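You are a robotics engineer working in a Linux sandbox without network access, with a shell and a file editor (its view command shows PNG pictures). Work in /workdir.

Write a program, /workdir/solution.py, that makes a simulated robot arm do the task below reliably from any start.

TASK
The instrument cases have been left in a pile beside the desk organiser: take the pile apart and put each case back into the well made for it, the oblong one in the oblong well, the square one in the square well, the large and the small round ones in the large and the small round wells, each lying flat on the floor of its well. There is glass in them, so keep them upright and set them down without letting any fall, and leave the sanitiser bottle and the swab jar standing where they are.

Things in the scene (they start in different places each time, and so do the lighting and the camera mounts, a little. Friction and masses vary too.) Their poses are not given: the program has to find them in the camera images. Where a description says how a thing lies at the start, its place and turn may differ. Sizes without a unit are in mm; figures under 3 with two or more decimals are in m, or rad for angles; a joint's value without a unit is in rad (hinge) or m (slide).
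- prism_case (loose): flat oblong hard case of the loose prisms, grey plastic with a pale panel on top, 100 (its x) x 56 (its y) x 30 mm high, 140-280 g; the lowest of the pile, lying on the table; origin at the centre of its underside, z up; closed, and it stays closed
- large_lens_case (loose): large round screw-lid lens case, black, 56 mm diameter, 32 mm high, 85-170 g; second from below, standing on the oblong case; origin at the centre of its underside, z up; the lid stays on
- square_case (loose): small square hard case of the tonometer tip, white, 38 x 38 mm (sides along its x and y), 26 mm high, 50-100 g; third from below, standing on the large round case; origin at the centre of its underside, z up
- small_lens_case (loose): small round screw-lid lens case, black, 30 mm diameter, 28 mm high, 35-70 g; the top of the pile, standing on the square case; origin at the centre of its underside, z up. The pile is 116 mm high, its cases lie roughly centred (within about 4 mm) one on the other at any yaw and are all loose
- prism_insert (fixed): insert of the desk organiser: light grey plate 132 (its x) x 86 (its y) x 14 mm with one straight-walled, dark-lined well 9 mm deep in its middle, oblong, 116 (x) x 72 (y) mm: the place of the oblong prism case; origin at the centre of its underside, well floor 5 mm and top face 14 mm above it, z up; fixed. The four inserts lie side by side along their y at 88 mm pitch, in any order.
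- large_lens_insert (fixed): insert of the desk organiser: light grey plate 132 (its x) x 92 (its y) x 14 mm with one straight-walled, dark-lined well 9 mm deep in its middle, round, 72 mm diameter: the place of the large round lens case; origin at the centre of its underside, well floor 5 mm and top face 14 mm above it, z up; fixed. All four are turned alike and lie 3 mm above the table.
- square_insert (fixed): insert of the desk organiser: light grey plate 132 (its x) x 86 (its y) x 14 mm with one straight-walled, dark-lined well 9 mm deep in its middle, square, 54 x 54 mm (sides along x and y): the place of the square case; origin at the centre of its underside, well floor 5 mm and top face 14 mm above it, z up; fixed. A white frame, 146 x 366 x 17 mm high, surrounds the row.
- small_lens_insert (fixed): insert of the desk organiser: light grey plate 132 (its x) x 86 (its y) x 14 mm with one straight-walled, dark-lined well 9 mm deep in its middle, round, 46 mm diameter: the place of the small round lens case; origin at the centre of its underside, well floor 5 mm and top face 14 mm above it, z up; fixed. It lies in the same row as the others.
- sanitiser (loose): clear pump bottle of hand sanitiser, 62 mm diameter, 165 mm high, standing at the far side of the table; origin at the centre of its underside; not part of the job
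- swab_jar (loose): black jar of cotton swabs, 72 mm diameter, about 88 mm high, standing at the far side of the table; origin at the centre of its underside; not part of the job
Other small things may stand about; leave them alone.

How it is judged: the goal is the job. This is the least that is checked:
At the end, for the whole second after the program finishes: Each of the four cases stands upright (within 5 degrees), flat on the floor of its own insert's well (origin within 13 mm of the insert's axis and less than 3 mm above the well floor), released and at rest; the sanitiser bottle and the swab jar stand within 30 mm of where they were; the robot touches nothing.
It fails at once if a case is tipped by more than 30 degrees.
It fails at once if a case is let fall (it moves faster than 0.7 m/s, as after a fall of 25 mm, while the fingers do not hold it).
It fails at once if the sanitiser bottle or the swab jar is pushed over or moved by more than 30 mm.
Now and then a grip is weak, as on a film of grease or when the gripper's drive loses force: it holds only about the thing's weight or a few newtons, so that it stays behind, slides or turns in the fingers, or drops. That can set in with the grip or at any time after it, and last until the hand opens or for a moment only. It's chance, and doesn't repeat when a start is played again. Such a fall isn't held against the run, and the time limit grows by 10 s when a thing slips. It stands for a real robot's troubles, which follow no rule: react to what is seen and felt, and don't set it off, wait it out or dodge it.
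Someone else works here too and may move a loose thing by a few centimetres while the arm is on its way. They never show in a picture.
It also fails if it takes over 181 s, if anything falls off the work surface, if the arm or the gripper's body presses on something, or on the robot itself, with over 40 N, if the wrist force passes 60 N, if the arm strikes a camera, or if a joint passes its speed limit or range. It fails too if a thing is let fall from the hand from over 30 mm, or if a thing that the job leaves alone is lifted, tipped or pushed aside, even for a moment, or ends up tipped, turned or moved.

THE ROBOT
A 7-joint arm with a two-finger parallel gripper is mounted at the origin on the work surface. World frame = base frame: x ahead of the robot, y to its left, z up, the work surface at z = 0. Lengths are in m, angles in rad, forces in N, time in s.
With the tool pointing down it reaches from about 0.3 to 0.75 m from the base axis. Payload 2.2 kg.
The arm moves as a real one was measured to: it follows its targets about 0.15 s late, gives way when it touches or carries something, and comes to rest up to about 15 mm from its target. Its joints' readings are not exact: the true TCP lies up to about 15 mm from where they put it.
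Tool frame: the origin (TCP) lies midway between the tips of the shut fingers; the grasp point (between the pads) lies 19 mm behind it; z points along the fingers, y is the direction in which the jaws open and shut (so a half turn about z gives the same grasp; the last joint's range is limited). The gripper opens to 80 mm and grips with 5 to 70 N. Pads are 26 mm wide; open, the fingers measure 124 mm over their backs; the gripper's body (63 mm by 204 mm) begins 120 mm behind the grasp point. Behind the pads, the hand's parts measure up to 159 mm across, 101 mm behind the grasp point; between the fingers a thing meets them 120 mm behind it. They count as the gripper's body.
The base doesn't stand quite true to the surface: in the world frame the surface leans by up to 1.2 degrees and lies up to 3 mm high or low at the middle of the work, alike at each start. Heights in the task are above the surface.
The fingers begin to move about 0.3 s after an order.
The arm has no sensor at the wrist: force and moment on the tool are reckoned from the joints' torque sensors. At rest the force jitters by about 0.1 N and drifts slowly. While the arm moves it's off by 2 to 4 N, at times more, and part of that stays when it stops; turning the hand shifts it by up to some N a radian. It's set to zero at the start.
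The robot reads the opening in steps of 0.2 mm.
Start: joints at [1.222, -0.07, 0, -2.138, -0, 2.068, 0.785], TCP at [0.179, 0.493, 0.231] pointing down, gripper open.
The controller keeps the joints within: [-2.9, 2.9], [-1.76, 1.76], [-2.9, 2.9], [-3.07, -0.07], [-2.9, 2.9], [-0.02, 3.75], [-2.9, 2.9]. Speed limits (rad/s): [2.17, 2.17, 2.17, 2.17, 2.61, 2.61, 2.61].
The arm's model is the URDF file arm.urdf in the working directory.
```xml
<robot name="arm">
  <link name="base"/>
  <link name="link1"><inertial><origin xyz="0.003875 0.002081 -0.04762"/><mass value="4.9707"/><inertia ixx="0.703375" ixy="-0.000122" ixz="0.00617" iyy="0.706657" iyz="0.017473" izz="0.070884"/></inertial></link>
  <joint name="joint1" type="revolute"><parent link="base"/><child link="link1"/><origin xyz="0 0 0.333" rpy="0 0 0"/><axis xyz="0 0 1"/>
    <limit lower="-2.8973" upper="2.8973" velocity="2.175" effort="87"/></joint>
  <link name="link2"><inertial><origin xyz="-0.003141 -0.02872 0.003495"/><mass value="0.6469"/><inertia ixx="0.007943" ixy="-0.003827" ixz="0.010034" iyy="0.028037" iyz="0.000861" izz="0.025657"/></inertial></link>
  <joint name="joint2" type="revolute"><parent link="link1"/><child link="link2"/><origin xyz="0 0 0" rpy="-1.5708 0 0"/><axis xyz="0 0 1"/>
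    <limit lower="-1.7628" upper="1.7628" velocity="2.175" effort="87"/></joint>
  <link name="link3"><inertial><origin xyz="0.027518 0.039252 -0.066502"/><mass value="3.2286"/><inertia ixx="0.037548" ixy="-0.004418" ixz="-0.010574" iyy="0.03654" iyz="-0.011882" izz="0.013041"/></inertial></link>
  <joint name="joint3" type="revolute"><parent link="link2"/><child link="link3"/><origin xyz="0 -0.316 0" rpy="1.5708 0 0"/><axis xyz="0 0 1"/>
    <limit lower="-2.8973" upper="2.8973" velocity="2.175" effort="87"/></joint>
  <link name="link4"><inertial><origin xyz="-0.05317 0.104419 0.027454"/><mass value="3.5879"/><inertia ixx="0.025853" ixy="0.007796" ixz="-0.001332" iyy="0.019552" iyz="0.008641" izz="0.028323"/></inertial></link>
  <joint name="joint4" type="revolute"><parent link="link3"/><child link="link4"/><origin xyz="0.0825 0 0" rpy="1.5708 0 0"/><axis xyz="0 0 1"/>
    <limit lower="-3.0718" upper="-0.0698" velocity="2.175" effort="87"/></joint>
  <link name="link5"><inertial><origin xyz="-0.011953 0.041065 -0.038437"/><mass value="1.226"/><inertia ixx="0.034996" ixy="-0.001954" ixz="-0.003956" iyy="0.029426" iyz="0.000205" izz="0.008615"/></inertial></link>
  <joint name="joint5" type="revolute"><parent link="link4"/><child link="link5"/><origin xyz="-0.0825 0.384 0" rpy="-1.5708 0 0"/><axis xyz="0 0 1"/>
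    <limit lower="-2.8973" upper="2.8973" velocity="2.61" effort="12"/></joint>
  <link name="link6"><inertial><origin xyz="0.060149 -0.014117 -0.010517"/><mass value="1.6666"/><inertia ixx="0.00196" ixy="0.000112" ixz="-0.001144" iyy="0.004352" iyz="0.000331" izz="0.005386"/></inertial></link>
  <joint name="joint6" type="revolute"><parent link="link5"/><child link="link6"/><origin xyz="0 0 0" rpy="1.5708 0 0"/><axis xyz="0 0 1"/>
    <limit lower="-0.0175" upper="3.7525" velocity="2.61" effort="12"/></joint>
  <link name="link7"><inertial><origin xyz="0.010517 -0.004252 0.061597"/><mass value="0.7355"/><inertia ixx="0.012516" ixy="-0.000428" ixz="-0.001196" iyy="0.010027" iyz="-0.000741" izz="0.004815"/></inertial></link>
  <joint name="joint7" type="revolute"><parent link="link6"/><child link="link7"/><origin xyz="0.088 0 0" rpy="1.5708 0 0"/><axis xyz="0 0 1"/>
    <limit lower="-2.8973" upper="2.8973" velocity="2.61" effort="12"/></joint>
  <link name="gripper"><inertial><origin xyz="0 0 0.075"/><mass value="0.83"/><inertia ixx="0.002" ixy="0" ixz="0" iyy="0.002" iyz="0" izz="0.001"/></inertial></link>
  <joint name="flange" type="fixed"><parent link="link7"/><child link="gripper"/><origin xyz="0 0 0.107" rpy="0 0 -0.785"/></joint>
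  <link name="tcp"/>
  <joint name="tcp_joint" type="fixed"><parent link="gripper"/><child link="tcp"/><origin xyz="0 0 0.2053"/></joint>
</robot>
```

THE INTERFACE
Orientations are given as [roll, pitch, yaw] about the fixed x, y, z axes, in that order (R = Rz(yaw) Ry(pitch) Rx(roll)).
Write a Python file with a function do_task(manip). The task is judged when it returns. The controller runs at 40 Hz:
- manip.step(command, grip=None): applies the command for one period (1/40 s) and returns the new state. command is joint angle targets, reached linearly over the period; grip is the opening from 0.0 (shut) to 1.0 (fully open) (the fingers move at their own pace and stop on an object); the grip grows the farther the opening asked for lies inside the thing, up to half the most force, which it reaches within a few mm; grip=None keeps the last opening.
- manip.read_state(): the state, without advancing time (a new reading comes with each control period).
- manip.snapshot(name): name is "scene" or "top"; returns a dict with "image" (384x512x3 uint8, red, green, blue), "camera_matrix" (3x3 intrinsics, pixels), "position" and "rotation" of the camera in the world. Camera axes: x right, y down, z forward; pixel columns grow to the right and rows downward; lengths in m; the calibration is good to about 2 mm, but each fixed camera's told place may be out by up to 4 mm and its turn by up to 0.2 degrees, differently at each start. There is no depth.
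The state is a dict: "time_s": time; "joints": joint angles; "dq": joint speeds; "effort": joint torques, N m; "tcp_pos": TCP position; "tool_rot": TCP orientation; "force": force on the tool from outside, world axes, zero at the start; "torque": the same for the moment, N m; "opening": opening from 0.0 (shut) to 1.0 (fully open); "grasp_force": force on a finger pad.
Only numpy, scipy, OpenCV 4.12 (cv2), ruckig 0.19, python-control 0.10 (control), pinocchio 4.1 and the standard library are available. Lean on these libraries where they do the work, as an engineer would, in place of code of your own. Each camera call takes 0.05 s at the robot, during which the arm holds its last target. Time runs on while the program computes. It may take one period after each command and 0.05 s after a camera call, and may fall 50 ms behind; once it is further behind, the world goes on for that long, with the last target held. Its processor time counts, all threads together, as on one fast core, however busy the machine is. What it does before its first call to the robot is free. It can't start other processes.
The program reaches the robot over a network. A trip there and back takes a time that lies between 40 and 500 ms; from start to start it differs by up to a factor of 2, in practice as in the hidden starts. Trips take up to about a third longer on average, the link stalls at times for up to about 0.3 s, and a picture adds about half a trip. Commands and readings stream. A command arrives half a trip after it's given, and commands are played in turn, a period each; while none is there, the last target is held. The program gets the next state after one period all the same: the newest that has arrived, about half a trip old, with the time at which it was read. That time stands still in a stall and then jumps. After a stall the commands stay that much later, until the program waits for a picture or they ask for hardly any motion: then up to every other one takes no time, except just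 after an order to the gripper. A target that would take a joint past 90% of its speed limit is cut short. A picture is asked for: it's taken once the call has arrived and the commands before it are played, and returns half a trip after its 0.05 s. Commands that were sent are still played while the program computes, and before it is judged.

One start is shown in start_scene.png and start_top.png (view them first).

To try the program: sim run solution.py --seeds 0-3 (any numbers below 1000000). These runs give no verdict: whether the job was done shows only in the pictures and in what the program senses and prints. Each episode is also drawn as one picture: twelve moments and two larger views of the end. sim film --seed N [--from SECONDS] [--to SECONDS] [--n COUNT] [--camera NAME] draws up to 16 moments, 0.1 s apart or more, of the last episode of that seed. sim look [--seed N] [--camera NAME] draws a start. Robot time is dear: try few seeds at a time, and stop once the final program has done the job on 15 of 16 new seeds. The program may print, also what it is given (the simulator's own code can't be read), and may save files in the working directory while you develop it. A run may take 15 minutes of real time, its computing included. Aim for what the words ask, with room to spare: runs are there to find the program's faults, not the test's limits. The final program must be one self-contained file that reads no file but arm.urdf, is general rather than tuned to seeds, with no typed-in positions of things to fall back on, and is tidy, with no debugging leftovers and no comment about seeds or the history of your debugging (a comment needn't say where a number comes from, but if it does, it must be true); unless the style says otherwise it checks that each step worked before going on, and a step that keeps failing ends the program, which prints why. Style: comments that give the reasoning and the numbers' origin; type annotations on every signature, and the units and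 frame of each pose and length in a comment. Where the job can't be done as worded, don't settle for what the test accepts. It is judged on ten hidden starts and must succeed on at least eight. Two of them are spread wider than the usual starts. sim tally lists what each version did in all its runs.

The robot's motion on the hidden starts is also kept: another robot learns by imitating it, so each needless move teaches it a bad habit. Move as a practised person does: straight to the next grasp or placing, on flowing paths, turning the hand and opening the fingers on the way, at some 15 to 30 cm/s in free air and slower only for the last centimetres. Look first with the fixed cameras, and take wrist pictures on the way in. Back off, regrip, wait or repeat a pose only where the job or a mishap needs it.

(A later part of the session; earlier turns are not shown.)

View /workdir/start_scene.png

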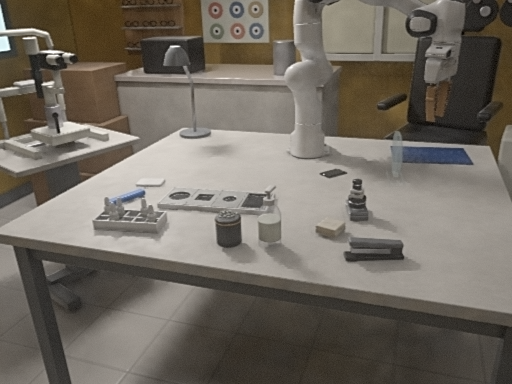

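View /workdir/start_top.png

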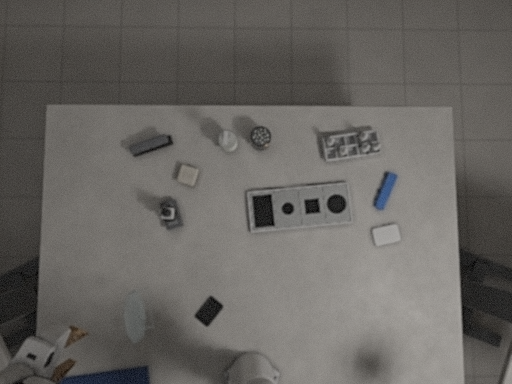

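```bash
cd /workdir && wc -l solution.py && sed -n 1,560p solution.py
```

```bash
cd /workdir && sed -n 560,1200p solution.py
```

```text
1363 solution.py
"""Take the pile of instrument cases apart and put each case into its own well.

A well leaves 8 mm round its case, while the joint readings may be 15 mm out and a pixel
covers 3 mm. The program therefore
  * finds things to a fraction of a pixel, by fitting drawn 3D models to both pictures;
  * sights its own fingers and wrist in the same pictures, and keeps a Kalman estimate of
    the errors of the joint readings, of the camera mounts and of the table's lean;
  * feeds the arm's lag and friction forward, so that it follows its plan to about 1 mm;
  * confirms each grasp by the width and force felt, and each placing by touch and sight.

Units are m, rad, s, N and kg; picture coordinates are (column, row) in pixels. Unless a
comment says otherwise, positions and yaws are in the TABLE frame: the robot's base frame,
leaned and raised so that the work surface is z = 0. A "pose" of the hand is the TCP's
[x, y, z, roll, pitch, yaw] in that frame, with roll counted from pointing straight down.
"""
from __future__ import annotations

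from dataclasses import dataclass, replace
from itertools import combinations
from typing import Any, Callable, Optional, Sequence

import cv2
import numpy as np
import pinocchio as pin
import ruckig
import os
SQ,FA=eval(os.environ.get('FF','(1.3,.5),.05'))
from scipy.linalg import block_diag

Array = np.ndarray
Box = tuple[int, int, int, int]  # part of a picture: left, top, width, height, pixels
State = dict[str, Any]  # the robot's state, as the interface gives it

cv2.setNumThreads(1)  # the pictures are small: more threads would only add processor time


class Mishap(Exception):
    """A step went wrong in a way that another look and another try may put right."""


class Failure(Exception):
    """The job cannot go on."""


# ------------------------------------------------------------------------------ the things

@dataclass(frozen=True)
class Kind:
    """One of the four cases. Sizes and masses are the task's; shades were read off pictures."""
    name: str
    length: float  # along its own x, m
    width: float  # along its own y, which is where the jaws take it, m
    height: float  # m
    period: float  # turn after which it looks the same again, rad; 0 if round
    mass: float  # middle of its range, kg
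    shades: tuple[float, float]  # linear brightness of lid and side, as shares of the table's


PRISM = Kind("oblong case", 0.100, 0.056, 0.030, np.pi, 0.21, (0.22, 0.15))
LARGE = Kind("large round case", 0.056, 0.056, 0.032, 0.0, 0.13, (0.16, 0.09))
SQUARE = Kind("square case", 0.038, 0.038, 0.026, np.pi / 2, 0.075, SQ)
SMALL = Kind("small round case", 0.030, 0.030, 0.028, 0.0, 0.05, (0.16, 0.09))
PILE = (PRISM, LARGE, SQUARE, SMALL)  # from the bottom up

WELL_PLAY = 0.016  # each well is this much wider than its case, m
WELL_PITCH = 0.088  # m
PLATE_Z = 0.017  # top of the inserts: 3 mm above the table and 14 mm thick, m
FLOOR_Z = 0.008  # floor of the wells, 9 mm below that, m
MAX_OPENING = 0.080  # m


@dataclass
class Thing:
    """A case or a well. Its place is kept as a pixel, so it improves with the calibration."""
    kind: Kind
    pixel: Array  # centre of its top face (of a well: its mouth) in the top camera
    top: float  # height of that face, m
    yaw: float  # of its own x axis, rad


def turn(yaw: float) -> Array:
    """Rotation matrix of `yaw` rad about z."""
    return pin.rpy.rpyToMatrix(0.0, 0.0, yaw)


def wrap(angle: float, period: float) -> float:
    """The equivalent of `angle` that is nearest to zero, rad."""
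    return (angle + period / 2) % period - period / 2


# ------------------------------------------------------------- kinematics and calibration

MODEL = pin.buildModelFromUrdf("arm.urdf")
DATA = MODEL.createData()


def link_placement(joints: Array, link: str) -> pin.SE3:
    """Placement of a link in the base frame, for true joint angles in rad."""
    pin.forwardKinematics(MODEL, DATA, joints)
    return pin.updateFramePlacement(MODEL, DATA, MODEL.getFrameId(link)).copy()


def link_jacobian(joints: Array, link: str) -> Array:
    """6 x 7 Jacobian of a link's origin, in base axes."""
    return pin.computeFrameJacobian(MODEL, DATA, joints, MODEL.getFrameId(link),
                                    pin.LOCAL_WORLD_ALIGNED)


def placed(placement: pin.SE3, points: Array) -> Array:
    """Points (n x 3, m) of a body's own frame, in the frame that the body is placed in."""
    return points @ placement.rotation.T + placement.translation


@dataclass(frozen=True)
class Camera:
    """A pinhole camera."""
    matrix: Array  # intrinsics, pixels
    rotation: Array  # camera axes to the frame it is placed in
    position: Array  # m

    def project(self, points: Array) -> Array:
        """Pixels of points given in m."""
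        rays = (points - self.position) @ self.rotation @ self.matrix.T
        return rays[..., :2] / rays[..., 2:]

    def lift(self, pixel: Array, height: float) -> Array:
        """The point (m) that is seen at `pixel` and lies at z = `height` m."""
        ray = self.rotation @ np.linalg.solve(self.matrix, np.r_[pixel, 1.0])
        return self.position + ray * (height - self.position[2]) / ray[2]

    def shifted(self, pixels: Array) -> Camera:
        """The same camera with everything it shows moved by `pixels`."""
        matrix = self.matrix.copy()
        matrix[:2, 2] += pixels
        return replace(self, matrix=matrix)


@dataclass(frozen=True)
class Geometry:
    """Where arm, cameras and table truly are, given a guess of the errors in what is told."""
    told: dict[str, Camera]  # base frame
    errors: Array  # 7 joint offsets, rad; per camera 3 m and 3 rad; table lean 2 rad, height m

    @property
    def offsets(self) -> Array:
        """True joint angles less read ones, rad."""
        return self.errors[:7]

    def table(self) -> pin.SE3:
        """The table frame in the base frame. It leans about the middle of the arm's reach."""
        middle = np.array([0.525, 0.0, 0.0])  # m
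        lean = pin.exp3(np.r_[self.errors[19:21], 0.0])
        return pin.SE3(lean, middle - lean @ middle + [0.0, 0.0, self.errors[21]])

    def camera(self, name: str) -> Camera:
        """A camera in the table frame."""
        told, table = self.told[name], self.table()
        error = self.errors[7:13] if name == "top" else self.errors[13:19]
        return Camera(told.matrix, table.rotation.T @ pin.exp3(error[3:]) @ told.rotation,
                      table.actInv(told.position + error[:3]))

    def link(self, joints: Array, link: str = "tcp") -> pin.SE3:
        """A link in the table frame, for joint readings in rad."""
        return self.table().actInv(link_placement(joints + self.offsets, link))

    def pose(self, joints: Array) -> Array:
        """The hand's pose for joint readings in rad."""
        tool = self.link(joints)
        angles = pin.rpy.matrixToRpy(tool.rotation @ np.diag([1.0, -1.0, -1.0]))
        # With the tool down, joints 1 and 7 tell which of the yaws 2 pi apart is meant.
        rough = joints[0] - joints[6] + np.pi / 4
        angles[2] = rough + wrap(angles[2] - rough, 2 * np.pi)
        return np.r_[tool.translation, angles]

    def joints(self, poses: Array, start: Array) -> Array:
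        """Joint readings (n x 7, rad) along closely spaced hand poses, from `start` on.

        Joint 3, the redundant one, keeps its angle, so the elbow stays above the arm's line.
        """
        table, true, path = self.table(), start + self.offsets, []
        moving = [0, 1, 3, 4, 5, 6]
        for pose in poses:
            goal = table * pin.SE3(pin.rpy.rpyToMatrix(pose[3] + np.pi, *pose[4:]), pose[:3])
            for _ in range(2):
                tool = link_placement(true, "tcp")
                miss = np.r_[goal.translation - tool.translation,
                             pin.log3(goal.rotation @ tool.rotation.T)]
                true[moving] += np.linalg.solve(link_jacobian(true, "tcp")[:, moving], miss)
            path.append(true - self.offsets)
        return np.array(path)

    def centre(self, thing: Thing) -> Array:
        """Centre of a thing's top face, m."""
        return self.camera("top").lift(thing.pixel, thing.top)


class Calibration:
    """Kalman filter over the errors of a Geometry, fed with pixels at which things were seen."""

    # The joint offsets and the table's lean belong to this robot cell: their usual values
    # were fitted to sightings of the hand, the wells and the pile from many starts.
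    USUAL = np.r_[0.0002, 0.0039, 0.0014, -0.0028, 0.0250, -0.0140, 0.0,
                  np.zeros(12), 0.0197, -0.0089, -0.003]
    # Standard deviations; the cameras' are about 0.6 of the bounds that the task gives.
    SPREAD = np.r_[np.full(7, 0.0015), np.tile(np.repeat([0.0025, 0.002], 3), 2), 0.003, 0.004, 0.001]

    def __init__(self, told: dict[str, Camera]) -> None:
        self.best = Geometry(told, self.USUAL)
        self.covariance = np.diag(self.SPREAD ** 2)

    def slope(self, predict: Callable[[Geometry], Array]) -> Array:
        """Derivative of a prediction with respect to the errors."""
        step, now = 1e-5, predict(self.best)
        return np.array([predict(replace(self.best, errors=self.best.errors + nudge)) - now
                         for nudge in step * np.eye(len(self.SPREAD))]).T / step

    def update(self, predict: Callable[[Geometry], Array], seen: Array, noise: Array) -> bool:
        """Use a sighting with covariance `noise`, unless it is over 5 deviations off."""
        slope, surprise = self.slope(predict), seen - predict(self.best)
        spread = slope @ self.covariance @ slope.T + noise
        if surprise @ np.linalg.solve(spread, surprise) > 5.0 ** 2:
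            return False
        gain = self.covariance @ slope.T @ np.linalg.inv(spread)
        self.best = replace(self.best, errors=self.best.errors + gain @ surprise)
        self.covariance = self.covariance - gain @ spread @ gain.T
        return True

    def doubt_joints(self) -> None:
        """Allow for joint offsets as large as the task does: 0.01 rad gives some 10 mm."""
        self.covariance[:7, :7] += np.eye(7) * 0.01 ** 2


# ------------------------------------------------------------------------ drawing models

FINE = 5  # models are drawn this many times finer than the picture
SECTORS = 8
REGIONS = 2 * SECTORS  # evenly bright regions of a solid: sectors of its end face and of its side


@dataclass(frozen=True)
class Solid:
    """A convex body between two rings (n x 3, m), anticlockwise seen from beyond `upper`."""
    lower: Array
    upper: Array
    shades: tuple[float, float]  # usual brightness of end face and side, as shares of the ground's
    glossy: bool = False  # its end face may mirror a lamp
    hollow: bool = False  # a band round another solid: no end face
    shadowed: bool = False  # something stands on its end face, so that is not evenly bright


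def outline(kind: Kind, extra: float = 0.0) -> Array:
    """A case's outline about its own origin (n x 3, m), made `extra` m wider."""
    corners = np.array([[1.0, 1.0], [-1.0, 1.0], [-1.0, -1.0], [1.0, -1.0]])
    if not kind.period:
        angles = np.arange(24) * np.pi / 12
        corners = np.c_[np.cos(angles), np.sin(angles)]
    half = np.array([kind.length + extra, kind.width + extra]) / 2
    return np.c_[corners * half, np.zeros(len(corners))]


def case_solids(kind: Kind, top: Array, yaw: float, laden: bool = False) -> list[Solid]:
    """An upright case with the centre of its top face at `top` m; `laden` if it bears another.

    The pale panel and the bright band under the screw lids were measured in pictures.
    """
    def ring(depth: float, extra: float = 0.0) -> Array:
        """The outline `depth` m below the top face, `extra` m wider."""
        return outline(kind, extra) @ turn(yaw).T + top - [0.0, 0.0, depth]

    # Of a case in a well, the side camera sees only about 3 mm below the mouth.
    sunk = FLOOR_Z / 2 < top[2] - kind.height < PLATE_Z - 0.003
    solids = [Solid(ring(top[2] - PLATE_Z + 0.003 if sunk else kind.height), ring(0.0), kind.shades,
                    glossy=True, shadowed=laden)]
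    if kind is PRISM:
        panel = top + (ring(0.0) - top) * 0.7
        solids.append(Solid(panel, panel, (0.38, 0.38), glossy=True, shadowed=laden))
    if not kind.period:
        solids.append(Solid(ring(0.45 * kind.height), ring(0.35 * kind.height), (0.3, 0.3), hollow=True))
    return solids


def well_solid(kind: Kind, mouth: Array, yaw: float) -> Solid:
    """The dark mouth of a well, centred at `mouth` m."""
    ring = outline(kind, WELL_PLAY) @ turn(yaw).T + mouth
    return Solid(ring, ring, (0.04, 0.04))


def finger_solids(tool: pin.SE3, opening: float, eye: Array) -> list[Solid]:
    """The orange wedges of the fingers, `opening` m apart; the one farther from `eye` m first.

    Their profile was measured in pictures: (out from the pad, along the tool's z), m.
    """
    profile = np.array([[0.0, 0.0], [0.0, -0.117], [0.035, -0.117], [0.026, -0.060], [0.002, 0.0]])
    solids = []
    for side in (1.0, -1.0):
        lower, upper = (placed(tool, np.c_[np.full(5, x), profile + [opening / 2, 0.0]]
                               * [side, side, 1.0]) for x in (-0.013, 0.013))
        solids.append(Solid(lower, upper, (2.0, 2.0)))
    return sorted(solids, key=lambda solid: -np.linalg.norm(solid.lower[0] - eye))


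# The fingers are hidden from above, but the dark cap on the wrist is not. It is a slanted
# ellipse; its centre, slant and half axes in link 6's frame (m, rad) were fitted to pictures.
CAP_CENTRE = np.array([0.0872, 0.0734, 0.0])
CAP_RIM = CAP_CENTRE + np.array([[0.0341 * np.cos(a), 0.0, 0.0330 * np.sin(a)]
                                 for a in np.arange(24) * np.pi / 12]) @ turn(-0.228).T


def draw(solids: Sequence[Solid], camera: Camera, box: Box) -> Array:
    """Region numbers (0: none) of solids painted in turn, FINE times finer than `box`."""
    labels = np.zeros((box[3] * FINE, box[2] * FINE), np.uint8)
    for index, solid in enumerate(solids):
        count, first = len(solid.lower), 1 + index * REGIONS
        pixels = camera.project(np.vstack([solid.lower, solid.upper])) - box[:2]
        # OpenCV takes corners in sixteenths of a pixel when told shift=4.
        lower, upper = np.rint(((pixels + 0.5) * FINE - 0.5) * 16).astype(np.int32).reshape(2, -1, 2)
        after = np.arange(1, count + 1) % count
        along, up = (lower[after] - lower).astype(float), (upper - lower).astype(float)
        sides = np.stack([lower, lower[after], upper[after], upper], axis=1)
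        for k in np.flatnonzero(along[:, 0] * up[:, 1] < along[:, 1] * up[:, 0]):
            cv2.fillConvexPoly(labels, sides[k], int(first + SECTORS + k * SECTORS // count), shift=4)
        if solid.shadowed:
            if count == 4:  # add the middles of the sides
                upper = np.stack([upper, (upper + upper[after]) // 2], axis=1).reshape(-1, 2)
            rim, middle, span = np.vstack([upper, upper[:1]]), upper.sum(0) // len(upper), len(upper) // SECTORS
            for k in range(SECTORS):
                wedge = np.vstack([middle, rim[k * span:(k + 1) * span + 1]]).astype(np.int32)
                cv2.fillConvexPoly(labels, wedge, first + k, shift=4)
        elif not solid.hollow:
            facing = cv2.contourArea(upper, oriented=True) < 0
            cv2.fillConvexPoly(labels, upper if facing else lower, first, shift=4)
    return labels


def develop(labels: Array, values: Array, blur: float) -> Array:
    """The picture that a lens blurring by `blur` pixels gives of regions of these values."""
    table = np.zeros(256, np.float32)
    table[:len(values)] = values
    coarse = cv2.resize(cv2.LUT(labels, table), None, fx=1 / FINE, fy=1 / FINE,
                        interpolation=cv2.INTER_AREA)
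    return cv2.GaussianBlur(coarse, (0, 0), blur)


def crop(image: Array, box: Box) -> Array:
    """The part of a picture inside `box`."""
    return image[box[1]:box[1] + box[3], box[0]:box[0] + box[2]]


def bounds(solids: Sequence[Solid], camera: Camera, margin: int) -> Box:
    """The box round some solids, `margin` pixels wider; it may reach beyond the picture."""
    pixels = camera.project(np.vstack([ring for s in solids for ring in (s.lower, s.upper)]))
    low = np.floor(pixels.min(0)).astype(int) - margin
    size = np.ceil(pixels.max(0)).astype(int) + margin + 1 - low
    return int(low[0]), int(low[1]), int(size[0]), int(size[1])


def widen(mask: Array, pixels: int) -> Array:
    """A mask grown by some pixels."""
    disc = cv2.getStructuringElement(cv2.MORPH_ELLIPSE, (2 * pixels + 1,) * 2)
    return cv2.dilate(mask.astype(np.uint8), disc) > 0


# ------------------------------------------------------------- fitting models to pictures

GAMMA = 2.2  # the lens blurs light, not grey levels, so models are fitted to linear pictures


@dataclass(frozen=True)
class View:
    """One channel of a picture."""
    image: Array
    edges: Array  # see edges()
    noise: Array  # deviation to expect between picture and model, per pixel
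    visible: Array  # False where the arm is in the way
    camera: Camera
    blur: float  # pixels
    glares: bool = False  # looks so low across the lids that they may mirror a lamp


class Patch:
    """The pixels on and round a model, explained as even faces on smoothly shaded ground.

    Brightnesses are solved for, so lighting does not matter, and pixels that will not fit
    (glints, hard shadows, things in front) are given little weight.
    """

    def __init__(self, view: View, solids: Sequence[Solid]) -> None:
        left, top, width, height = bounds(solids, view.camera, 5)
        right, bottom = np.minimum([left + width, top + height], view.image.shape[::-1])
        left, top = max(left, 0), max(top, 0)
        if min(right - left, bottom - top) < 10:
            raise Mishap("what was looked for lies outside the picture")
        self.box, self.blur = (left, top, right - left, bottom - top), view.blur
        inside = develop(draw(solids, view.camera, self.box), np.arange(256) > 0, 0.5) > 0.3
        self.use = np.flatnonzero(widen(inside, 4) & crop(view.visible, self.box))
        self.seen = crop(view.image, self.box).ravel()[self.use]
        self.trust = crop(view.noise, self.box).ravel()[self.use] ** -2.0
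        around = crop(view.image, self.box)[~inside & crop(view.visible, self.box)]
        self.level = np.percentile(around, 65) if around.size else 0.0
        self.unit = np.median(crop(view.noise, self.box)) ** -2.0  # trust of a usual pixel
        # The ground is bilinear between knots about 6 pixels apart, tied loosely together.
        down, across = (np.maximum(0, 1 - abs(np.linspace(0, n // 6, n)[:, None] - np.arange(n // 6 + 1)))
                        for n in inside.shape)
        row, column = np.divmod(self.use, self.box[2])
        rows, columns = np.eye(down.shape[1]), np.eye(across.shape[1])
        self.knots = (down[row, :, None] * across[column, None, :]).reshape(-1, len(rows) * len(columns))
        ties = np.vstack([np.kron(np.diff(rows, axis=0), columns), np.kron(rows, np.diff(columns, axis=0))])
        self.smooth = 0.2 * ties.T @ ties + 1e-6 * np.eye(ties.shape[1])
        row, column = np.indices(np.array(inside.shape) * FINE) // FINE
        self.cell = (row * self.box[2] + column).ravel()

    def explain(self, solids: Sequence[Solid], camera: Camera) -> float:
        """Solve for the brightnesses, and return the misfit that remains."""
        count = 1 + len(solids) * REGIONS
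        cover = np.bincount(self.cell * count + draw(solids, camera, self.box).ravel(),
                            minlength=self.box[2] * self.box[3] * count)
        cover = cover.reshape(self.box[3], self.box[2], count).astype(np.float32) / FINE ** 2
        shown = np.flatnonzero(cover.any((0, 1))[1:])
        cover = cv2.GaussianBlur(cover[..., np.r_[0, shown + 1]], (0, 0), self.blur)
        cover = cover.reshape(-1, len(shown) + 1)[self.use]
        self.basis = np.hstack([cover[:, 1:], cover[:, :1] * self.knots])
        # Faces of one solid lean towards a common brightness, so slivers cannot run wild.
        kin = shown[:, None] // REGIONS == shown // REGIONS
        prior = self.unit * block_diag(0.6 * np.eye(len(shown)) - 0.5 * kin / kin.sum(1), self.smooth)
        values = np.repeat([solid.shades for solid in solids], SECTORS) * self.level
        usual = np.r_[values[shown], np.full(len(self.smooth), self.level)]
        self.weight = self.trust
        for _ in range(2):
            weighted = self.basis.T * self.weight
            self.normal = weighted @ self.basis + prior
            solved = np.linalg.solve(self.normal, weighted @ self.seen + prior @ usual)
            self.residual = self.seen - self.basis @ solved
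            oddness = 1 + self.trust * self.residual ** 2 / 4  # Cauchy loss, 2 deviations wide
            self.weight = self.trust / oddness
        values[shown] = solved[:len(shown)]
        self.values, self.ground = np.r_[0.0, values], self.knots @ solved[len(shown):]
        return float(4 * np.log(oddness).sum() + (solved - usual) @ prior @ (solved - usual))

    def paint(self, solids: Sequence[Solid], camera: Camera) -> Array:
        """The patch as it would look with the brightnesses last solved for."""
        labels = draw(solids, camera, self.box)
        faces, bare = (develop(labels, values, self.blur).ravel()[self.use]
                       for values in (self.values, np.ones(1)))
        return faces + bare * self.ground

    def evidence(self, slopes: Array) -> tuple[Array, Array]:
        """Gauss-Newton matrix and gradient for parameters that change the patch by `slopes`."""
        weighted = slopes.T * self.weight
        shared = weighted @ self.basis
        matrix = weighted @ slopes - shared @ np.linalg.solve(self.normal, shared.T)
        # Errors of neighbouring pixels go together: count about 6 of them as one.
        return matrix / 6, weighted @ self.residual / 6


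Builder = Callable[[Array], list[Solid]]
HALF_PIXEL = 0.0015  # at the table, in either camera, m


def fit(views: Sequence[View], build: Builder, start: Array, steps: Array, prior: Array,
        rounds: int, focus: Optional[Sequence[Solid]] = None) -> tuple[Array, Array]:
    """Fit a model's parameters to views; returns them and their covariance.

    `build` makes the solids from all but the last two parameters. Those two shift the last
    view, in pixels, and so take up what the calibration has yet to learn. `steps` are changes
    worth about half a pixel; `prior` is the information matrix about `start`. The pixels used
    are those round `focus`, or else round the whole model.
    """
    def cameras(values: Array) -> list[Camera]:
        return [view.camera for view in views[:-1]] + [views[-1].camera.shifted(values[-2:])]

    def painted(values: Array) -> list[Array]:
        solids = build(values[:-2])
        return [patch.paint(solids, camera) for patch, camera in zip(patches, cameras(values))]

    values = start.copy()
    patches = [Patch(replace(view, camera=camera), focus or build(start[:-2]))
               for view, camera in zip(views, cameras(start))]
    for round_ in range(rounds):
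        solids = build(values[:-2])
        for patch, camera in zip(patches, cameras(values)):
            patch.explain(solids, camera)
        if round_ % 3 == 0:  # slopes are dear and change slowly
            pairs = [(painted(values + nudge), painted(values - nudge)) for nudge in np.diag(steps)]
            slopes = [np.array([more[k] - less[k] for more, less in pairs]).T / (2 * steps)
                      for k in range(len(views))]
        matrices, gradients = zip(*(patch.evidence(s) for patch, s in zip(patches, slopes)))
        information = prior + sum(matrices)
        step = np.linalg.solve(information, prior @ (start - values) + sum(gradients))
        # Reweighted steps fall short, hence 1.3; the slopes hold for about a pixel.
        values += np.clip(1.3 * step, -2 * steps, 2 * steps)
    return values, np.linalg.inv(information)


def edges(image: Array, faint: float) -> Array:
    """Edge directions of a picture, of about unit length unless the slope is below `faint`."""
    smooth = cv2.GaussianBlur(image, (0, 0), 0.7)
    slope = np.dstack([cv2.Sobel(smooth, -1, 1, 0, scale=1 / 8), cv2.Sobel(smooth, -1, 0, 1, scale=1 / 8)])
    return slope / np.sqrt((slope ** 2).sum(2, keepdims=True) + np.float32(faint) ** 2)


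def model_edges(view: View, solids: Sequence[Solid], box: Box, glare: bool = False, faint: float = 0.05) -> Array:
    """The edges that some solids would give in a part of the view; with `glare`, lids shine white."""
    shades = [(max(1.3, solid.shades[0]), solid.shades[1]) if glare and solid.glossy else solid.shades
              for solid in solids]
    values = np.r_[1.0, np.repeat(shades, SECTORS)]
    return edges(develop(draw(solids, view.camera, box), values, view.blur) ** (1 / GAMMA), faint)


def seen_edges(view: View, box: Box) -> Array:
    """The edges in a part of the view; there are none beyond the picture."""
    return cv2.warpAffine(view.edges, np.array([[1.0, 0.0, -box[0]], [0.0, 1.0, -box[1]]]), box[2:],
                          flags=cv2.INTER_NEAREST)


def likeness(view: View, solids: Sequence[Solid], shifts: Array) -> Array:
    """How well the model's edges agree with the picture's (1 is full) at each of `shifts` pixels.

    Edges are compared, not brightness, because a hard shadow is as dark as a case.
    """
    reach = int(np.abs(shifts).max()) + 2
    model = model_edges(view, solids, bounds(solids, view.camera, 3))
    area = seen_edges(view, bounds(solids, view.camera, 3 + reach))
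    scores = cv2.matchTemplate(area, model, cv2.TM_CCORR) / (model ** 2).sum()
    return cv2.remap(scores, (shifts[None] + reach).astype(np.float32), None, cv2.INTER_LINEAR)[0]


def presence(views: Sequence[View], part: Sequence[Solid], without: Sequence[Solid],
             whole: Sequence[Solid]) -> float:
    """1 if the pictures show the `whole` model, 0 if they show it `without` a `part` of it."""
    totals = np.array([0.0, 1e-9])
    for view in views:
        box, tallies = bounds(part, view.camera, 3), []
        for glare in (False, True) if view.glares else (False,):
            bare = model_edges(view, without, box, glare, FA)
            change = model_edges(view, whole, box, glare, FA) - bare
            tallies.append([((seen_edges(view, box) - bare) * change).sum(), (change ** 2).sum()])
        totals += max(tallies, key=lambda tally: tally[0] / (tally[1] + 1e-9))
    return float(totals[0] / totals[1])


def grid(radius: float, step: float) -> Array:
    """Points (n x 2) filling a disc about the origin, the nearest first; in any one unit."""
    line = np.arange(-int(radius / step), int(radius / step) + 1) * step
    points = np.stack(np.meshgrid(line, line), -1).reshape(-1, 2)
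    distance = np.linalg.norm(points, axis=1)
    return points[np.argsort(distance)][:np.count_nonzero(distance <= radius)]


def slides(radius: float, step: float = 0.003) -> Array:
    """Level moves (n x 3, m) of up to `radius` m, `step` m (about a pixel) apart, the shortest first."""
    return np.pad(grid(radius, step), ((0, 0), (0, 1)))


def share_visible(view: View, solids: Sequence[Solid]) -> float:
    """How much of the box round some solids is in the picture and clear of the arm, 0 to 1."""
    left, top, width, height = bounds(solids, view.camera, 0)
    inside = view.visible[max(top, 0):max(top + height, 0), max(left, 0):max(left + width, 0)]
    return float(inside.sum()) / (width * height)
```

```text

def search(views: Sequence[View], solids: Sequence[Solid], moves: Array) -> Array:
    """Mean likeness, over the views that show it, of a model moved by each of `moves` (n x 3, m)."""
    middle = np.mean([solid.upper.mean(0) for solid in solids], axis=0)
    places = middle + moves
    scores = [likeness(view, solids, view.camera.project(places) - view.camera.project(middle))
              for view in views if share_visible(view, solids) > 0.6]
    return np.mean(scores, axis=0) if scores else np.zeros(len(moves))


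# ---------------------------------------------------------------------------------- seeing

def arm_free(geometry: Geometry, joints: Array, camera: Camera, shape: tuple[int, ...]) -> Array:
    """Mask of the pixels that the arm does not cover, at joint readings in rad."""
    tool = geometry.link(joints)
    shoulder, upper, elbow, wrist, head, flange = (
        geometry.link(joints, link).translation
        for link in ("link2", "link3", "link4", "link5", "link7", "gripper"))
    body = placed(tool, np.array([[0.0, -0.085, -0.165], [0.0, 0.085, -0.165]]))
    fingers = placed(tool, np.array([[0.0, y, z] for y in (-0.045, 0.045) for z in (-0.02, -0.11)]))
    # Rods (end, end, radius; m) that enclose the links, judged from pictures.
    rods = [(shoulder, upper, 0.09), (upper, elbow, 0.10), (elbow, wrist, 0.085), (wrist, head, 0.07),
            (head, flange, 0.06), (*body, 0.04), (*fingers[:2], 0.02), (*fingers[2:], 0.02)]
    free = np.ones(shape, np.uint8)
    for start, end, radius in rods:
        points = np.linspace(start, end, 10)
        depths = (points - camera.position) @ camera.rotation[:, 2]
        for pixel, depth in zip(camera.project(points), depths):
            cv2.circle(free, (int(pixel[0]), int(pixel[1])), int(camera.matrix[0, 0] * radius / depth), 0, -1)
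    return free > 0


class Eyes:
    """The fixed cameras: keeps their latest pictures and the calibration learnt from them."""

    def __init__(self, manip: Any) -> None:
        self.manip = manip
        self.calibration: Optional[Calibration] = None
        self.fitted_in: Optional[View] = None  # the scene picture that cases were last fitted to
        self.look()

    @property
    def geometry(self) -> Geometry:
        """The best estimate so far."""
        return self.calibration.best

    def look(self, names: Sequence[str] = ("top", "scene")) -> None:
        """Take pictures of the arm at rest."""
        shots = {name: self.manip.snapshot(name) for name in names}
        state = self.manip.read_state()
        self.joints, self.opening = np.array(state["joints"]), state["opening"] * MAX_OPENING
        if self.calibration is None:
            self.calibration = Calibration({
                name: Camera(np.array(shot["camera_matrix"]), pin.rpy.rpyToMatrix(*shot["rotation"]),
                             np.array(shot["position"])) for name, shot in shots.items()})
        self.colour = {name: shot["image"].astype(np.float32) for name, shot in shots.items()}
        self.grey = {name: self._grey_view(name) for name in names}

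    def _grey_view(self, name: str) -> View:
        """Linear brightness. Blurs (pixels) and noise (grey levels) were read off pictures."""
        grey = self.colour[name] @ np.full(3, 1 / (3 * 255), np.float32)
        blur, noise = 0.9, 5 / 255
        if name == "scene":  # this camera sharpens; a little smoothing takes the halos away
            grey, blur, noise = cv2.GaussianBlur(grey, (0, 0), 0.6), 0.7, 9 / 255
        slope = GAMMA * np.maximum(cv2.GaussianBlur(grey, (0, 0), 1.5), 0.2) ** (GAMMA - 1)
        camera = self.geometry.camera(name)
        visible = arm_free(self.geometry, self.joints, camera, grey.shape)
        return View(grey ** GAMMA, edges(grey, 0.02), noise * slope, visible, camera, blur, name == "scene")

    def views(self) -> list[View]:
        """The latest pictures, with their cameras as they are now believed to stand."""
        return [replace(view, camera=self.geometry.camera(name)) for name, view in self.grey.items()]

    def solids(self, cases: Sequence[Thing]) -> list[Solid]:
        """The model of some cases, given from the bottom up."""
        return [solid for case in cases
                for solid in case_solids(case.kind, self.geometry.centre(case), case.yaw)]

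    def thing(self, kind: Kind, top: Array, yaw: float) -> Thing:
        """A thing with the centre of its top face at `top` m."""
        return Thing(kind, self.geometry.camera("top").project(top), top[2], yaw)

    def _sight(self, name: str, view: View, solids: list[Solid],
               point: Callable[[Geometry], Array]) -> bool:
        """Find a part of the arm in a view, and tell the calibration where its `point` (m) is."""
        shifts = grid(10.0, 1.0)  # 15 mm at the wrist's height is 7 pixels from above
        scores = likeness(view, solids, shifts)
        if scores.max() < 0.6:
            return False
        shift, spread = fit([view], lambda _: solids, shifts[scores.argmax()], np.full(2, 0.6),
                            np.eye(2) / 3.0 ** 2, rounds=4)
        sighting = (lambda geometry: geometry.camera(name).project(point(geometry)),
                    view.camera.project(point(self.geometry)) + shift,
                    spread + np.eye(2) * 0.3 ** 2)  # the models themselves are good to 0.3 pixels
        if self.calibration.update(*sighting):
            return True
        self.calibration.doubt_joints()  # plainly seen, but not where this robot usually has it
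        return self.calibration.update(*sighting)

    def sight_fingers(self) -> bool:
        """Calibrate on the fingers in the scene picture; False if they were not found."""
        # With the light's tint taken out (the table fills most of the picture's middle), this
        # mix of colours is low for greys and for the ochre wall, and high for dark orange.
        mix = np.array([0.99, -1.51, 0.49])
        tint = np.median(self.colour["scene"][144:240:4, 128:384:4], axis=(0, 1))
        orange = self.colour["scene"] @ (mix * tint.mean() / tint).astype(np.float32)
        camera = self.geometry.camera("scene")
        view = View(orange, edges(orange, 1.0), np.full(orange.shape, 1.5), np.ones(orange.shape, bool), camera, 1.0)
        solids = finger_solids(self.geometry.link(self.joints), self.opening, camera.position)
        middle = np.array([0.0, 0.0, -0.06])  # of the fingers, tool frame, m
        return self._sight("scene", view, solids, lambda geometry: geometry.link(self.joints).act(middle))

    def sight_wrist(self) -> bool:
        """Calibrate on the wrist's cap in the top picture; False if it was not found."""
        view = self.views()[0]
        rim = placed(self.geometry.link(self.joints, "link6"), CAP_RIM)
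        return self._sight("top", replace(view, visible=np.ones_like(view.visible)), [Solid(rim, rim, (0.1, 0.1))],
                           lambda geometry: geometry.link(self.joints, "link6").act(CAP_CENTRE))

    def _tie(self, thing: Thing, shift: Array, spread: Array) -> None:
        """Tell the calibration that the scene camera saw a thing `shift` pixels from its place."""
        def predict(geometry: Geometry) -> Array:
            return geometry.camera("scene").project(geometry.centre(thing))

        self.calibration.update(predict, predict(self.geometry) + shift, spread + np.eye(2) * 0.35 ** 2)

    def _dark_spots(self) -> list[list[tuple[Array, float]]]:
        """Centres (m) and areas (m^2) of the dark spots in reach, at several thresholds.

        No one threshold will do: haze pales the wells, and shadows join spots together.
        """
        view = self.views()[0]
        smooth = cv2.GaussianBlur(view.image, (0, 0), 1.0)
        ground = cv2.morphologyEx(smooth, cv2.MORPH_CLOSE, np.ones((41, 41), np.uint8))
        pixel_area = (view.camera.position[2] / view.camera.matrix[0, 0]) ** 2
        levels = []
        for darkness in (0.12, 0.17, 0.23, 0.3, 0.4, 0.5, 0.6):
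            _, _, stats, pixels = cv2.connectedComponentsWithStats((smooth < darkness * ground).astype(np.uint8))
            spots = [(view.camera.lift(pixel, PLATE_Z), area)
                     for area, pixel in zip(stats[1:, cv2.CC_STAT_AREA] * pixel_area, pixels[1:])
                     if 0.0004 < area < 0.03]  # a quarter of the smallest well; the pile and its shadow
            levels.append([spot for spot in spots if 0.25 < np.hypot(*spot[0][:2]) < 0.85])
        return levels

    def find_wells(self) -> dict[Kind, Thing]:
        """The wells: four dark spots in a row at the right pitch, told apart by their areas."""
        wanted = np.array([cv2.contourArea(outline(kind, WELL_PLAY)[:, :2].astype(np.float32)) for kind in PILE])
        rows = []
        for spots in self._dark_spots():
            for (first, _), (last, _) in combinations(spots, 2):
                if abs(np.linalg.norm(last - first) - 3 * WELL_PITCH) > 0.015:
                    continue
                places = np.linspace(first, last, 4)
                row = [min(spots, key=lambda spot: np.linalg.norm(spot[0] - place)) for place in places]
                centres, areas = np.array([spot[0] for spot in row]), np.array([spot[1] for spot in row])
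                order = np.argsort(-areas)  # PILE is ordered by area too
                # 1 for a centre 10 mm out of line, or for an area wrong by a factor of 1.65.
                misfit = np.abs(centres - places).max() / 0.010 + 2 * np.abs(np.log(areas[order] / wanted)).max()
                rows.append((misfit, places, order))
        if not rows or min(row[0] for row in rows) > 2.0:
            raise Failure("the organiser's row of four wells was not found")
        _, places, order = min(rows, key=lambda row: row[0])
        along = places[-1] - places[0]
        yaw = np.arctan2(-along[0], along[1])

        def mouths(values: Array) -> Array:
            """The wells' centres (m) for the row's x, y (m) and yaw (rad)."""
            return np.r_[values[:2], PLATE_Z] + np.outer((order - 1.5) * WELL_PITCH, turn(values[2])[:, 1])

        def build(values: Array) -> list[Solid]:
            return [well_solid(kind, mouth, values[2]) for kind, mouth in zip(PILE, mouths(values))]

        values, _ = fit(self.views()[:1], build, np.r_[places.mean(0)[:2], yaw, 0.0, 0.0],
                        np.array([HALF_PIXEL, HALF_PIXEL, 0.012, 0.6, 0.6]),
                        np.diag(np.array([0.005, 0.005, 0.05, 0.001, 0.001]) ** -2.0), rounds=3)
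        wells = {kind: self.thing(kind, mouth, values[2]) for kind, mouth in zip(PILE, mouths(values))}
        # The same wells seen from the side give the table's height and lean along the row.
        for well in wells.values():
            view, solids = self.views()[1], [well_solid(well.kind, self.geometry.centre(well), well.yaw)]
            shifts = grid(5.0, 0.5)
            scores = likeness(view, solids, shifts)
            if scores.max() > 0.8:  # else the bottle or the jar stands in front of it
                self._tie(well, *fit([view], lambda _: solids, shifts[scores.argmax()], np.full(2, 0.6),
                                     np.eye(2) / 3.0 ** 2, rounds=3))
        return wells

    def locate(self, cases: Sequence[Thing], radius: float) -> tuple[float, list[Thing]]:
        """The best likeness of a stack moved by up to `radius` m and turned, and the stack so moved."""
        moves, views, found = slides(radius), self.views(), []
        period = cases[0].kind.period
        for angle in np.arange(0.0, period, np.pi / 8) if period else [0.0]:
            turned = [replace(case, yaw=case.yaw + angle) for case in cases]
            scores = search(views, self.solids(turned), moves)
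            found.append((float(scores.max()), moves[scores.argmax()], turned))
        score, move, turned = max(found, key=lambda entry: entry[0])
        return score, [self.thing(case.kind, self.geometry.centre(case) + move, case.yaw)
                       for case in turned]

    def find_pile(self, wells: Sequence[Thing]) -> list[Thing]:
        """The pile, bottom first: the dark spot that looks most like it in both pictures."""
        tops, found = np.cumsum([kind.height for kind in PILE]), []
        tried = [self.geometry.centre(well) for well in wells]
        for centre, _ in (spot for spots in self._dark_spots()[::-1] for spot in spots):
            if np.linalg.norm(tried - centre, axis=1).min() > 0.03:
                tried.append(centre)
                pile = [self.thing(kind, np.r_[centre[:2], top], 0.0) for kind, top in zip(PILE, tops)]
                if all(share_visible(view, self.solids(pile)) > 0.6 for view in self.views()):
                    found.append(self.locate(pile, 0.055))
        if not found or max(score for score, _ in found) < 0.5:
            raise Failure("the pile of cases was not found")
        return self.refine(max(found, key=lambda entry: entry[0])[1])

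    def refine(self, cases: Sequence[Thing]) -> list[Thing]:
        """Fit each case of a roughly known stack to both pictures."""
        def build(values: Array) -> list[Solid]:
            return [solid for case, (x, y, yaw) in zip(cases, values.reshape(-1, 3))
                    for solid in case_solids(case.kind, np.array([x, y, case.top]), yaw, case is not cases[-1])]

        views, count = self.views(), len(cases)
        start = np.array([[*self.geometry.centre(case)[:2], case.yaw] for case in cases])
        # The square case is too small to pull its yaw in from afar: try every 11 degrees first.
        for index in (i for i, case in enumerate(cases) if case.kind is SQUARE):
            patches, trials = [Patch(view, build(start)) for view in views], []
            for yaw in np.arange(8) * np.pi / 16:
                start[index, 2] = yaw
                trials.append(sum(p.explain(build(start), view.camera) for p, view in zip(patches, views)))
            start[index, 2] = np.argmin(trials) * np.pi / 16
        # Each case may be 10 mm and 0.3 rad from its guess, but lies centred to 4 mm on the next.
        # The side view alone tells little about depth, so then the guess is trusted to 2 mm.
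        from_above = share_visible(views[0], build(start)) > 0.7
        doubt = 0.010 if from_above else 0.002
        stacked = np.kron(np.diff(np.eye(count), axis=0), np.eye(3)[:2]) / 0.004
        prior = stacked.T @ stacked + np.diag(np.tile([doubt, doubt, 0.3], count) ** -2.0)
        steps = [[HALF_PIXEL, HALF_PIXEL, 2 * HALF_PIXEL / case.kind.length] for case in cases]
        values, spread = fit(views, build, np.r_[start.ravel(), 0.0, 0.0], np.r_[np.ravel(steps), 0.6, 0.6],
                             block_diag(prior, np.eye(2) / 0.7 ** 2), rounds=9)
        fitted = [self.thing(case.kind, np.array([x, y, case.top]), yaw)
                  for case, (x, y, yaw) in zip(cases, values[:-2].reshape(-1, 3))]
        if from_above:
            self._tie(fitted[-1], values[-2:], spread[-2:, -2:])
        self.fitted_in = views[1]
< truncated lines 242-377 >
... = np.where(away < 0.02, np.minimum(heights, end[2] + steepness * away), heights)
        return heights

    def earliest(path: Array, first: int, shares: Callable[[int], Array], change: Array) -> Array:
        for delay in range(first, len(path), 2):
            trial = overlay(path, delay, shares(delay), change)
            if np.all(trial[:, 2] > lowest(trial) - 0.0005):
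                return trial
        return overlay(path, len(path), shares(len(path)), change)

    spare = 0.008  # height in which the corners are rounded, m
    top = max(start[2], goal[2], lowest(np.linspace(start, goal, 50)).max() + spare)
    level = min(top, max(goal[2], floor + spare))
    path = overlay(start[None], 0, stroke(top - start[2], FAST), raised(top - start[2]))
    risen = len(path)
    sideways = (goal - start) * [1, 1, 0, 1, 1, 1]
    across = stroke(max(np.linalg.norm(sideways[:2]), abs(sideways[5]) * TURN_ARM), FAST)
    path = earliest(path, 0, lambda _: across, sideways)
    length = len(path)
    if top > level:  # glide down on the way, so that a case is carried no higher than need be
        path = earliest(path, risen, lambda delay: stroke(top - level, FAST, 0.8 * (length - delay) * PERIOD),
                        raised(level - top))
    if level > goal[2]:
        down = stroke(level - goal[2], FAST / 2)
        path = earliest(path, max(length - len(down) - 6, 0), lambda _: down, raised(goal[2] - level))
    return path


class Arm:
    """Plays joint paths, with commands that lead them by just what the arm would fall behind."""

    def __init__(self, manip: Any, trip: float) -> None:
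        self.manip, self.trip = manip, trip  # a trip over the network and back takes `trip` s
        self.state: State = manip.read_state()
        self.plan = np.array(self.state["joints"])  # where the joints are meant to be, rad
        self.drag = np.clip(-BIAS / FRICTION, -1, 1)  # share of each joint's friction being overcome
        self.opening = MAX_OPENING  # asked of the gripper, m
        self.load, self._borne = 0.0, 0.0  # mass in the hand, and the part allowed for so far, kg

    @property
    def joints(self) -> Array:
        """The latest joint readings, rad."""
        return np.array(self.state["joints"])

    @property
    def gap(self) -> float:
        """The latest reading of the distance between the pads, m."""
        return self.state["opening"] * MAX_OPENING

    def _send(self, joints: Array, speed: Array, acceleration: Array) -> None:
        """Command one period that should end at these joint angles, speeds and accelerations."""
        # Friction turns round within 0.5 mrad of a reversal; it is let take five periods.
        self.drag = np.clip(self.drag + np.clip(speed * PERIOD / 0.0005, -0.4, 0.4), -1, 1)
        self._borne += 0.2 * (self.load - self._borne)
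        gravity = pin.computeGeneralizedGravity(MODEL, DATA, joints).copy()
        torque = pin.rnea(MODEL, DATA, joints, speed, acceleration) - gravity + BIAS + FRICTION * self.drag
        torque[1] += SHOULDER_BIAS * gravity[1] + SHOULDER_FRICTION * abs(gravity[1]) * self.drag[1]
        jacobian = link_jacobian(joints, "gripper")
        torque += JOINT_DAMPER @ speed + jacobian.T @ (FLANGE_DAMPER * (jacobian @ speed))
        torque += jacobian[2] * self._borne * 9.81
        lead = np.linalg.solve(JOINT_SPRING + (jacobian.T * FLANGE_SPRING) @ jacobian, torque)
        self.plan = joints
        self.state = self.manip.step(joints + lead, float(np.clip(self.opening / MAX_OPENING, 0, 1)))

    def play(self, path: Array, watch: Optional[Watch] = None,
             opening: Optional[tuple[int, float]] = None) -> Optional[str]:
        """Follow joint readings (n x 7, rad), ordering an `opening` (period, m) on the way.

        If `watch` names a trouble, the arm brakes along its path and the trouble is returned.
        """
        if np.any(path < MODEL.lowerPositionLimit + 0.05) or np.any(path > MODEL.upperPositionLimit - 0.05):
            raise Failure("the next move is out of the arm's reach")
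        speeds = np.gradient(np.vstack([self.plan, path, path[-1]]), PERIOD, axis=0)
        accelerations = np.gradient(speeds, PERIOD, axis=0)
        for index, joints in enumerate(path):
            if opening and index >= opening[0]:
                self.opening = opening[1]
            self._send(joints, speeds[index + 1], accelerations[index + 1])
            trouble = watch(self.state) if watch else None
            if trouble:
                steps = index + np.cumsum(np.linspace(1.0, 0.0, 13)[1:])
                self.play(np.array([np.interp(steps, np.arange(len(path)), column) for column in path.T]).T)
                return trouble
        return None

    def hold(self, done: Callable[[], bool], limit: float) -> bool:
        """Stay put until `done`; False if that takes over `limit` s."""
        deadline = self.state["time_s"] + limit
        while not done():
            if self.state["time_s"] > deadline:
                return False
            self._send(self.plan, np.zeros(7), np.zeros(7))
        return True

    def settle(self) -> None:
        """Wait until the readings, which come late, show the arm at the end of its last move."""
        due = self.state["time_s"] + self.trip
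        self.hold(lambda: self.state["time_s"] >= due and np.abs(self.state["dq"]).max() < 0.012, self.trip + 1.0)


# --------------------------------------------------------------------------------- the job

HANG = 0.011  # a held case reaches this far below the fingertips, so they stay out of a 9 mm well, m
HOVER = 0.020  # of the fingertips over a case when the last look is taken, m
CARRY_Z = 0.050  # nothing passes lower: a case in its well stands 40 mm high, m
CLEAR_Z = 0.21  # of the hand when it stands clear: above the bottle and such things, m
SQUEEZE = 0.012  # the opening asked for lies this far inside a case, enough for the full 35 N, m
PAD_GIVE = 0.003  # at that force the opening reads this much less than the case's width, m
PRESS = 0.005  # a case is aimed this far below the well's floor, which presses with about 10 N, m
TRIES = 5  # per case
PLAINLY_THERE, BARELY_THERE = 0.55, 0.35  # presence; a case in clear view has about 0.9

KNOCKED, SLIPPED, WEAK = "the hand ran into something", "it slipped out of the fingers", "the grip went slack"


def knock_watch(state: State) -> Optional[str]:
    """Watch for a collision. In free air the force reading wanders by up to about 12 N."""
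    return KNOCKED if np.linalg.norm(state["force"]) > 25.0 else None


class Job:
    """Moves the cases one by one, from the top of the pile down."""

    def __init__(self, manip: Any) -> None:
        began = manip.read_state()["time_s"]
        self.eyes = Eyes(manip)
        # A picture takes a trip and a half and 0.05 s, and two were taken.
        self.arm = Arm(manip, ((manip.read_state()["time_s"] - began) / 2 - 0.05) / 1.5)
        self.wells = self.eyes.find_wells()
        self.pile = self.eyes.find_pile(list(self.wells.values()))  # still stacked, bottom first
        self.eyes.sight_fingers()
        self.seated: dict[Kind, Thing] = {}
        self.felt_down: set[Kind] = set()  # those of them that were felt to meet the floor
        self.hand_seen = False  # whether the hand has been sighted over the work
        self.alarms = 0  # times that the case in work has seemed to be moved
        self.last_held: Optional[Array] = None  # TCP when the case in work was last felt there, m

    # ---- small helpers

    def centre(self, thing: Thing) -> Array:
        """Centre of a thing's top face, m."""
        return self.eyes.geometry.centre(thing)

    def pose(self) -> Array:
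        """The pose that the hand was last sent to."""
        return self.eyes.geometry.pose(self.arm.plan)

    def move(self, poses: Array, watch: Optional[Watch] = None,
             opening: Optional[tuple[int, float]] = None) -> Optional[str]:
        """Move the hand through poses, one per period; see Arm.play."""
        return self.arm.play(self.eyes.geometry.joints(poses, self.arm.plan), watch, opening)

    def shift(self, goal: Array, speed: float) -> Array:
        """Poses of a short, mostly upright move to `goal`; the sideways part is done first."""
        start = self.pose()
        rise = raised(goal[2] - start[2])
        path = overlay(start[None], 0, stroke(np.linalg.norm((goal - start)[:2]), FAST), goal - start - rise)
        return overlay(path, 0, stroke(rise[2], speed), rise)

    def others(self, kind: Kind) -> list[Thing]:
        """The cases in the wells and in the pile, but for one."""
        return [case for case in [*self.seated.values(), *self.pile] if case.kind is not kind]

    def hills(self, clearance: float) -> list[Array]:
        """The point `clearance` m above the pile, if there still is one."""
        return [self.centre(case) + [0.0, 0.0, clearance] for case in self.pile[-1:]]

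    def footprint(self, case: Thing) -> Array:
        """A case's outline on the table (n x 2, m)."""
        return (outline(case.kind) @ turn(case.yaw).T + self.centre(case))[:, :2]

    def is_seated(self, case: Thing, margin: float) -> bool:
        """Whether a case is seen down in its well, with over `margin` m to spare all round."""
        well = self.wells[case.kind]
        mouth = well_solid(case.kind, self.centre(well), well.yaw).upper[:, :2].astype(np.float32)
        spare = min(cv2.pointPolygonTest(mouth, tuple(point), True) for point in self.footprint(case))
        print("   spare", round(spare * 1000, 1), (self.centre(case) - self.centre(well)) * 1000, round(wrap(case.yaw - well.yaw, np.pi / 2), 3))
        return spare > margin and case.top - case.kind.height < PLATE_Z

    # ---- choosing a grasp

    def finger_room(self, case: Thing, yaw: float, opening: float) -> float:
        """Least distance (m) from the fingers, round a case at `yaw` rad, to a neighbour; at most 6 mm."""
        well, room = self.wells[case.kind], 0.006
        frame = np.array([[1, 1], [-1, 1], [-1, -1], [1, -1]]) * [0.073, 0.183] @ turn(well.yaw)[:2, :2].T
        frame += np.mean([self.centre(each)[:2] for each in self.wells.values()], axis=0)
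        tips = case.top - case.kind.height + HANG
        for shape, top in [(frame, PLATE_Z)] + [(self.footprint(o), o.top) for o in self.others(case.kind)]:
            if top > tips:
                thickness = 0.003 + 0.4 * (top - tips)  # of the wedge at the neighbour's height
                points = np.array([[x, side * (opening / 2 + y)] for x in (-0.013, 0.0, 0.013)
                                   for y in (0.0, thickness) for side in (-1, 1)])
                for point in points @ turn(yaw)[:2, :2].T + self.centre(case)[:2]:
                    room = min(room, -cv2.pointPolygonTest(shape.astype(np.float32), tuple(point), True))
        return room

    def choose_grasp(self, case: Thing) -> tuple[float, float, float]:
        """The hand's yaws (rad) at a case and at its well, and its opening (m) on the way in.

        Room for the fingers comes first. Then come little turning and yaws near zero, which
        show both fingers to the scene camera and keep the hand's long body off the far side.
        """
        kind, well, now = case.kind, self.wells[case.kind], self.pose()[5]
        if kind.period:
            takes = wrap(case.yaw, kind.period) + np.arange(-2, 3) * kind.period
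            leaves = wrap(well.yaw, kind.period) + np.arange(-1, 2) * kind.period
        else:
            leaves = np.array([wrap(well.yaw, np.pi)])
            takes = leaves + np.arange(-6, 7) * np.pi / 12

        def reachable(yaws: Array, thing: Thing) -> Array:
            """The yaws (rad) at which joint 7 stays 0.2 rad inside its range."""
            x, y, _ = self.centre(thing)
            return yaws[np.abs(np.arctan2(y, x) - yaws + np.pi / 4) < 2.7]

        options = []
        for take in reachable(takes, case):
            for play, dislike in ((0.030, 0.0), (0.014, 1.0)):  # opening to spare, m
                opening = min(kind.width + play, MAX_OPENING)
                cost = dislike - 1000 * self.finger_room(case, take, opening) + abs(take) + 0.3 * abs(take - now)
                options += [(cost + abs(leave - take) + abs(leave), take, leave, opening)
                            for leave in reachable(leaves, well)]
        return min(options)[1:]

    def grasp_pose(self, case: Thing, yaw: float) -> Array:
        """The pose in which a case is taken with the hand at `yaw` rad."""
        return np.r_[self.centre(case) - [0.0, 0.0, case.kind.height - HANG], 0.0, 0.0, yaw]

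    # ---- the steps

    def approach(self, case: Thing, yaw: float, opening: float) -> None:
        """Bring the hand, at `yaw` rad and `opening` m, over a case, and see that it is still there."""
        hover = self.grasp_pose(case, yaw)
        hover[2] = HOVER + max(each.top for each in [case] + self.others(case.kind)
                               if np.linalg.norm(self.centre(each)[:2] - hover[:2]) < 0.125)
        # A hand that starts high stays so at first: only the work itself is known to be low.
        start = self.pose()
        path = arc(start, hover, CARRY_Z, self.hills(0.010) + [end[:3] - [0.0, 0.0, 0.010] for end in (start, hover)])
        # The fingers open further only once they are above the cases in the wells.
        if self.move(path, knock_watch, (int(np.argmax(path[:, 2] > 0.040)), opening)):
            raise Mishap(KNOCKED)
        self.eyes.look(["scene"] if self.hand_seen else ["top", "scene"])
        fingers_seen = self.eyes.sight_fingers()
        self.hand_seen = self.hand_seen or self.eyes.sight_wrist() or fingers_seen
        if not self.hand_seen:
            raise Mishap("the cameras do not show the hand")
        # After two alarms that were looked into, a third is more likely a trick of the light.
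        if self.alarms < 2 and self.eyes.has_moved(self.pile if self.pile and case is self.pile[-1] else [case]):
            self.alarms += 1
            raise Mishap("it seems to have been moved")

    def grip(self, case: Thing, yaw: float) -> None:
        """Go down round a case with the hand at `yaw` rad, and close the fingers on it."""
        arm, goal = self.arm, self.grasp_pose(case, yaw)
        path = self.shift(goal, 0.08)
        # The fingers start 0.3 s after the order, so it is given 0.2 s before the hand is there.
        if self.move(path, knock_watch, (len(path) - 8, case.kind.width - SQUEEZE)):
            raise Mishap(KNOCKED)
        firm = arm.hold(lambda: arm.state["grasp_force"] > 25.0, arm.trip + 1.0)
        short = self.eyes.geometry.pose(arm.joints)[2] - goal[2]
        print("  grip", firm, round(arm.gap * 1000, 1), round(short * 1000, 1))
        if not firm or abs(arm.gap + PAD_GIVE - case.kind.width) > 0.004 or short > 0.004:
            raise Mishap("the grasp did not take")

    def carry(self, case: Thing, yaw: float) -> float:
```

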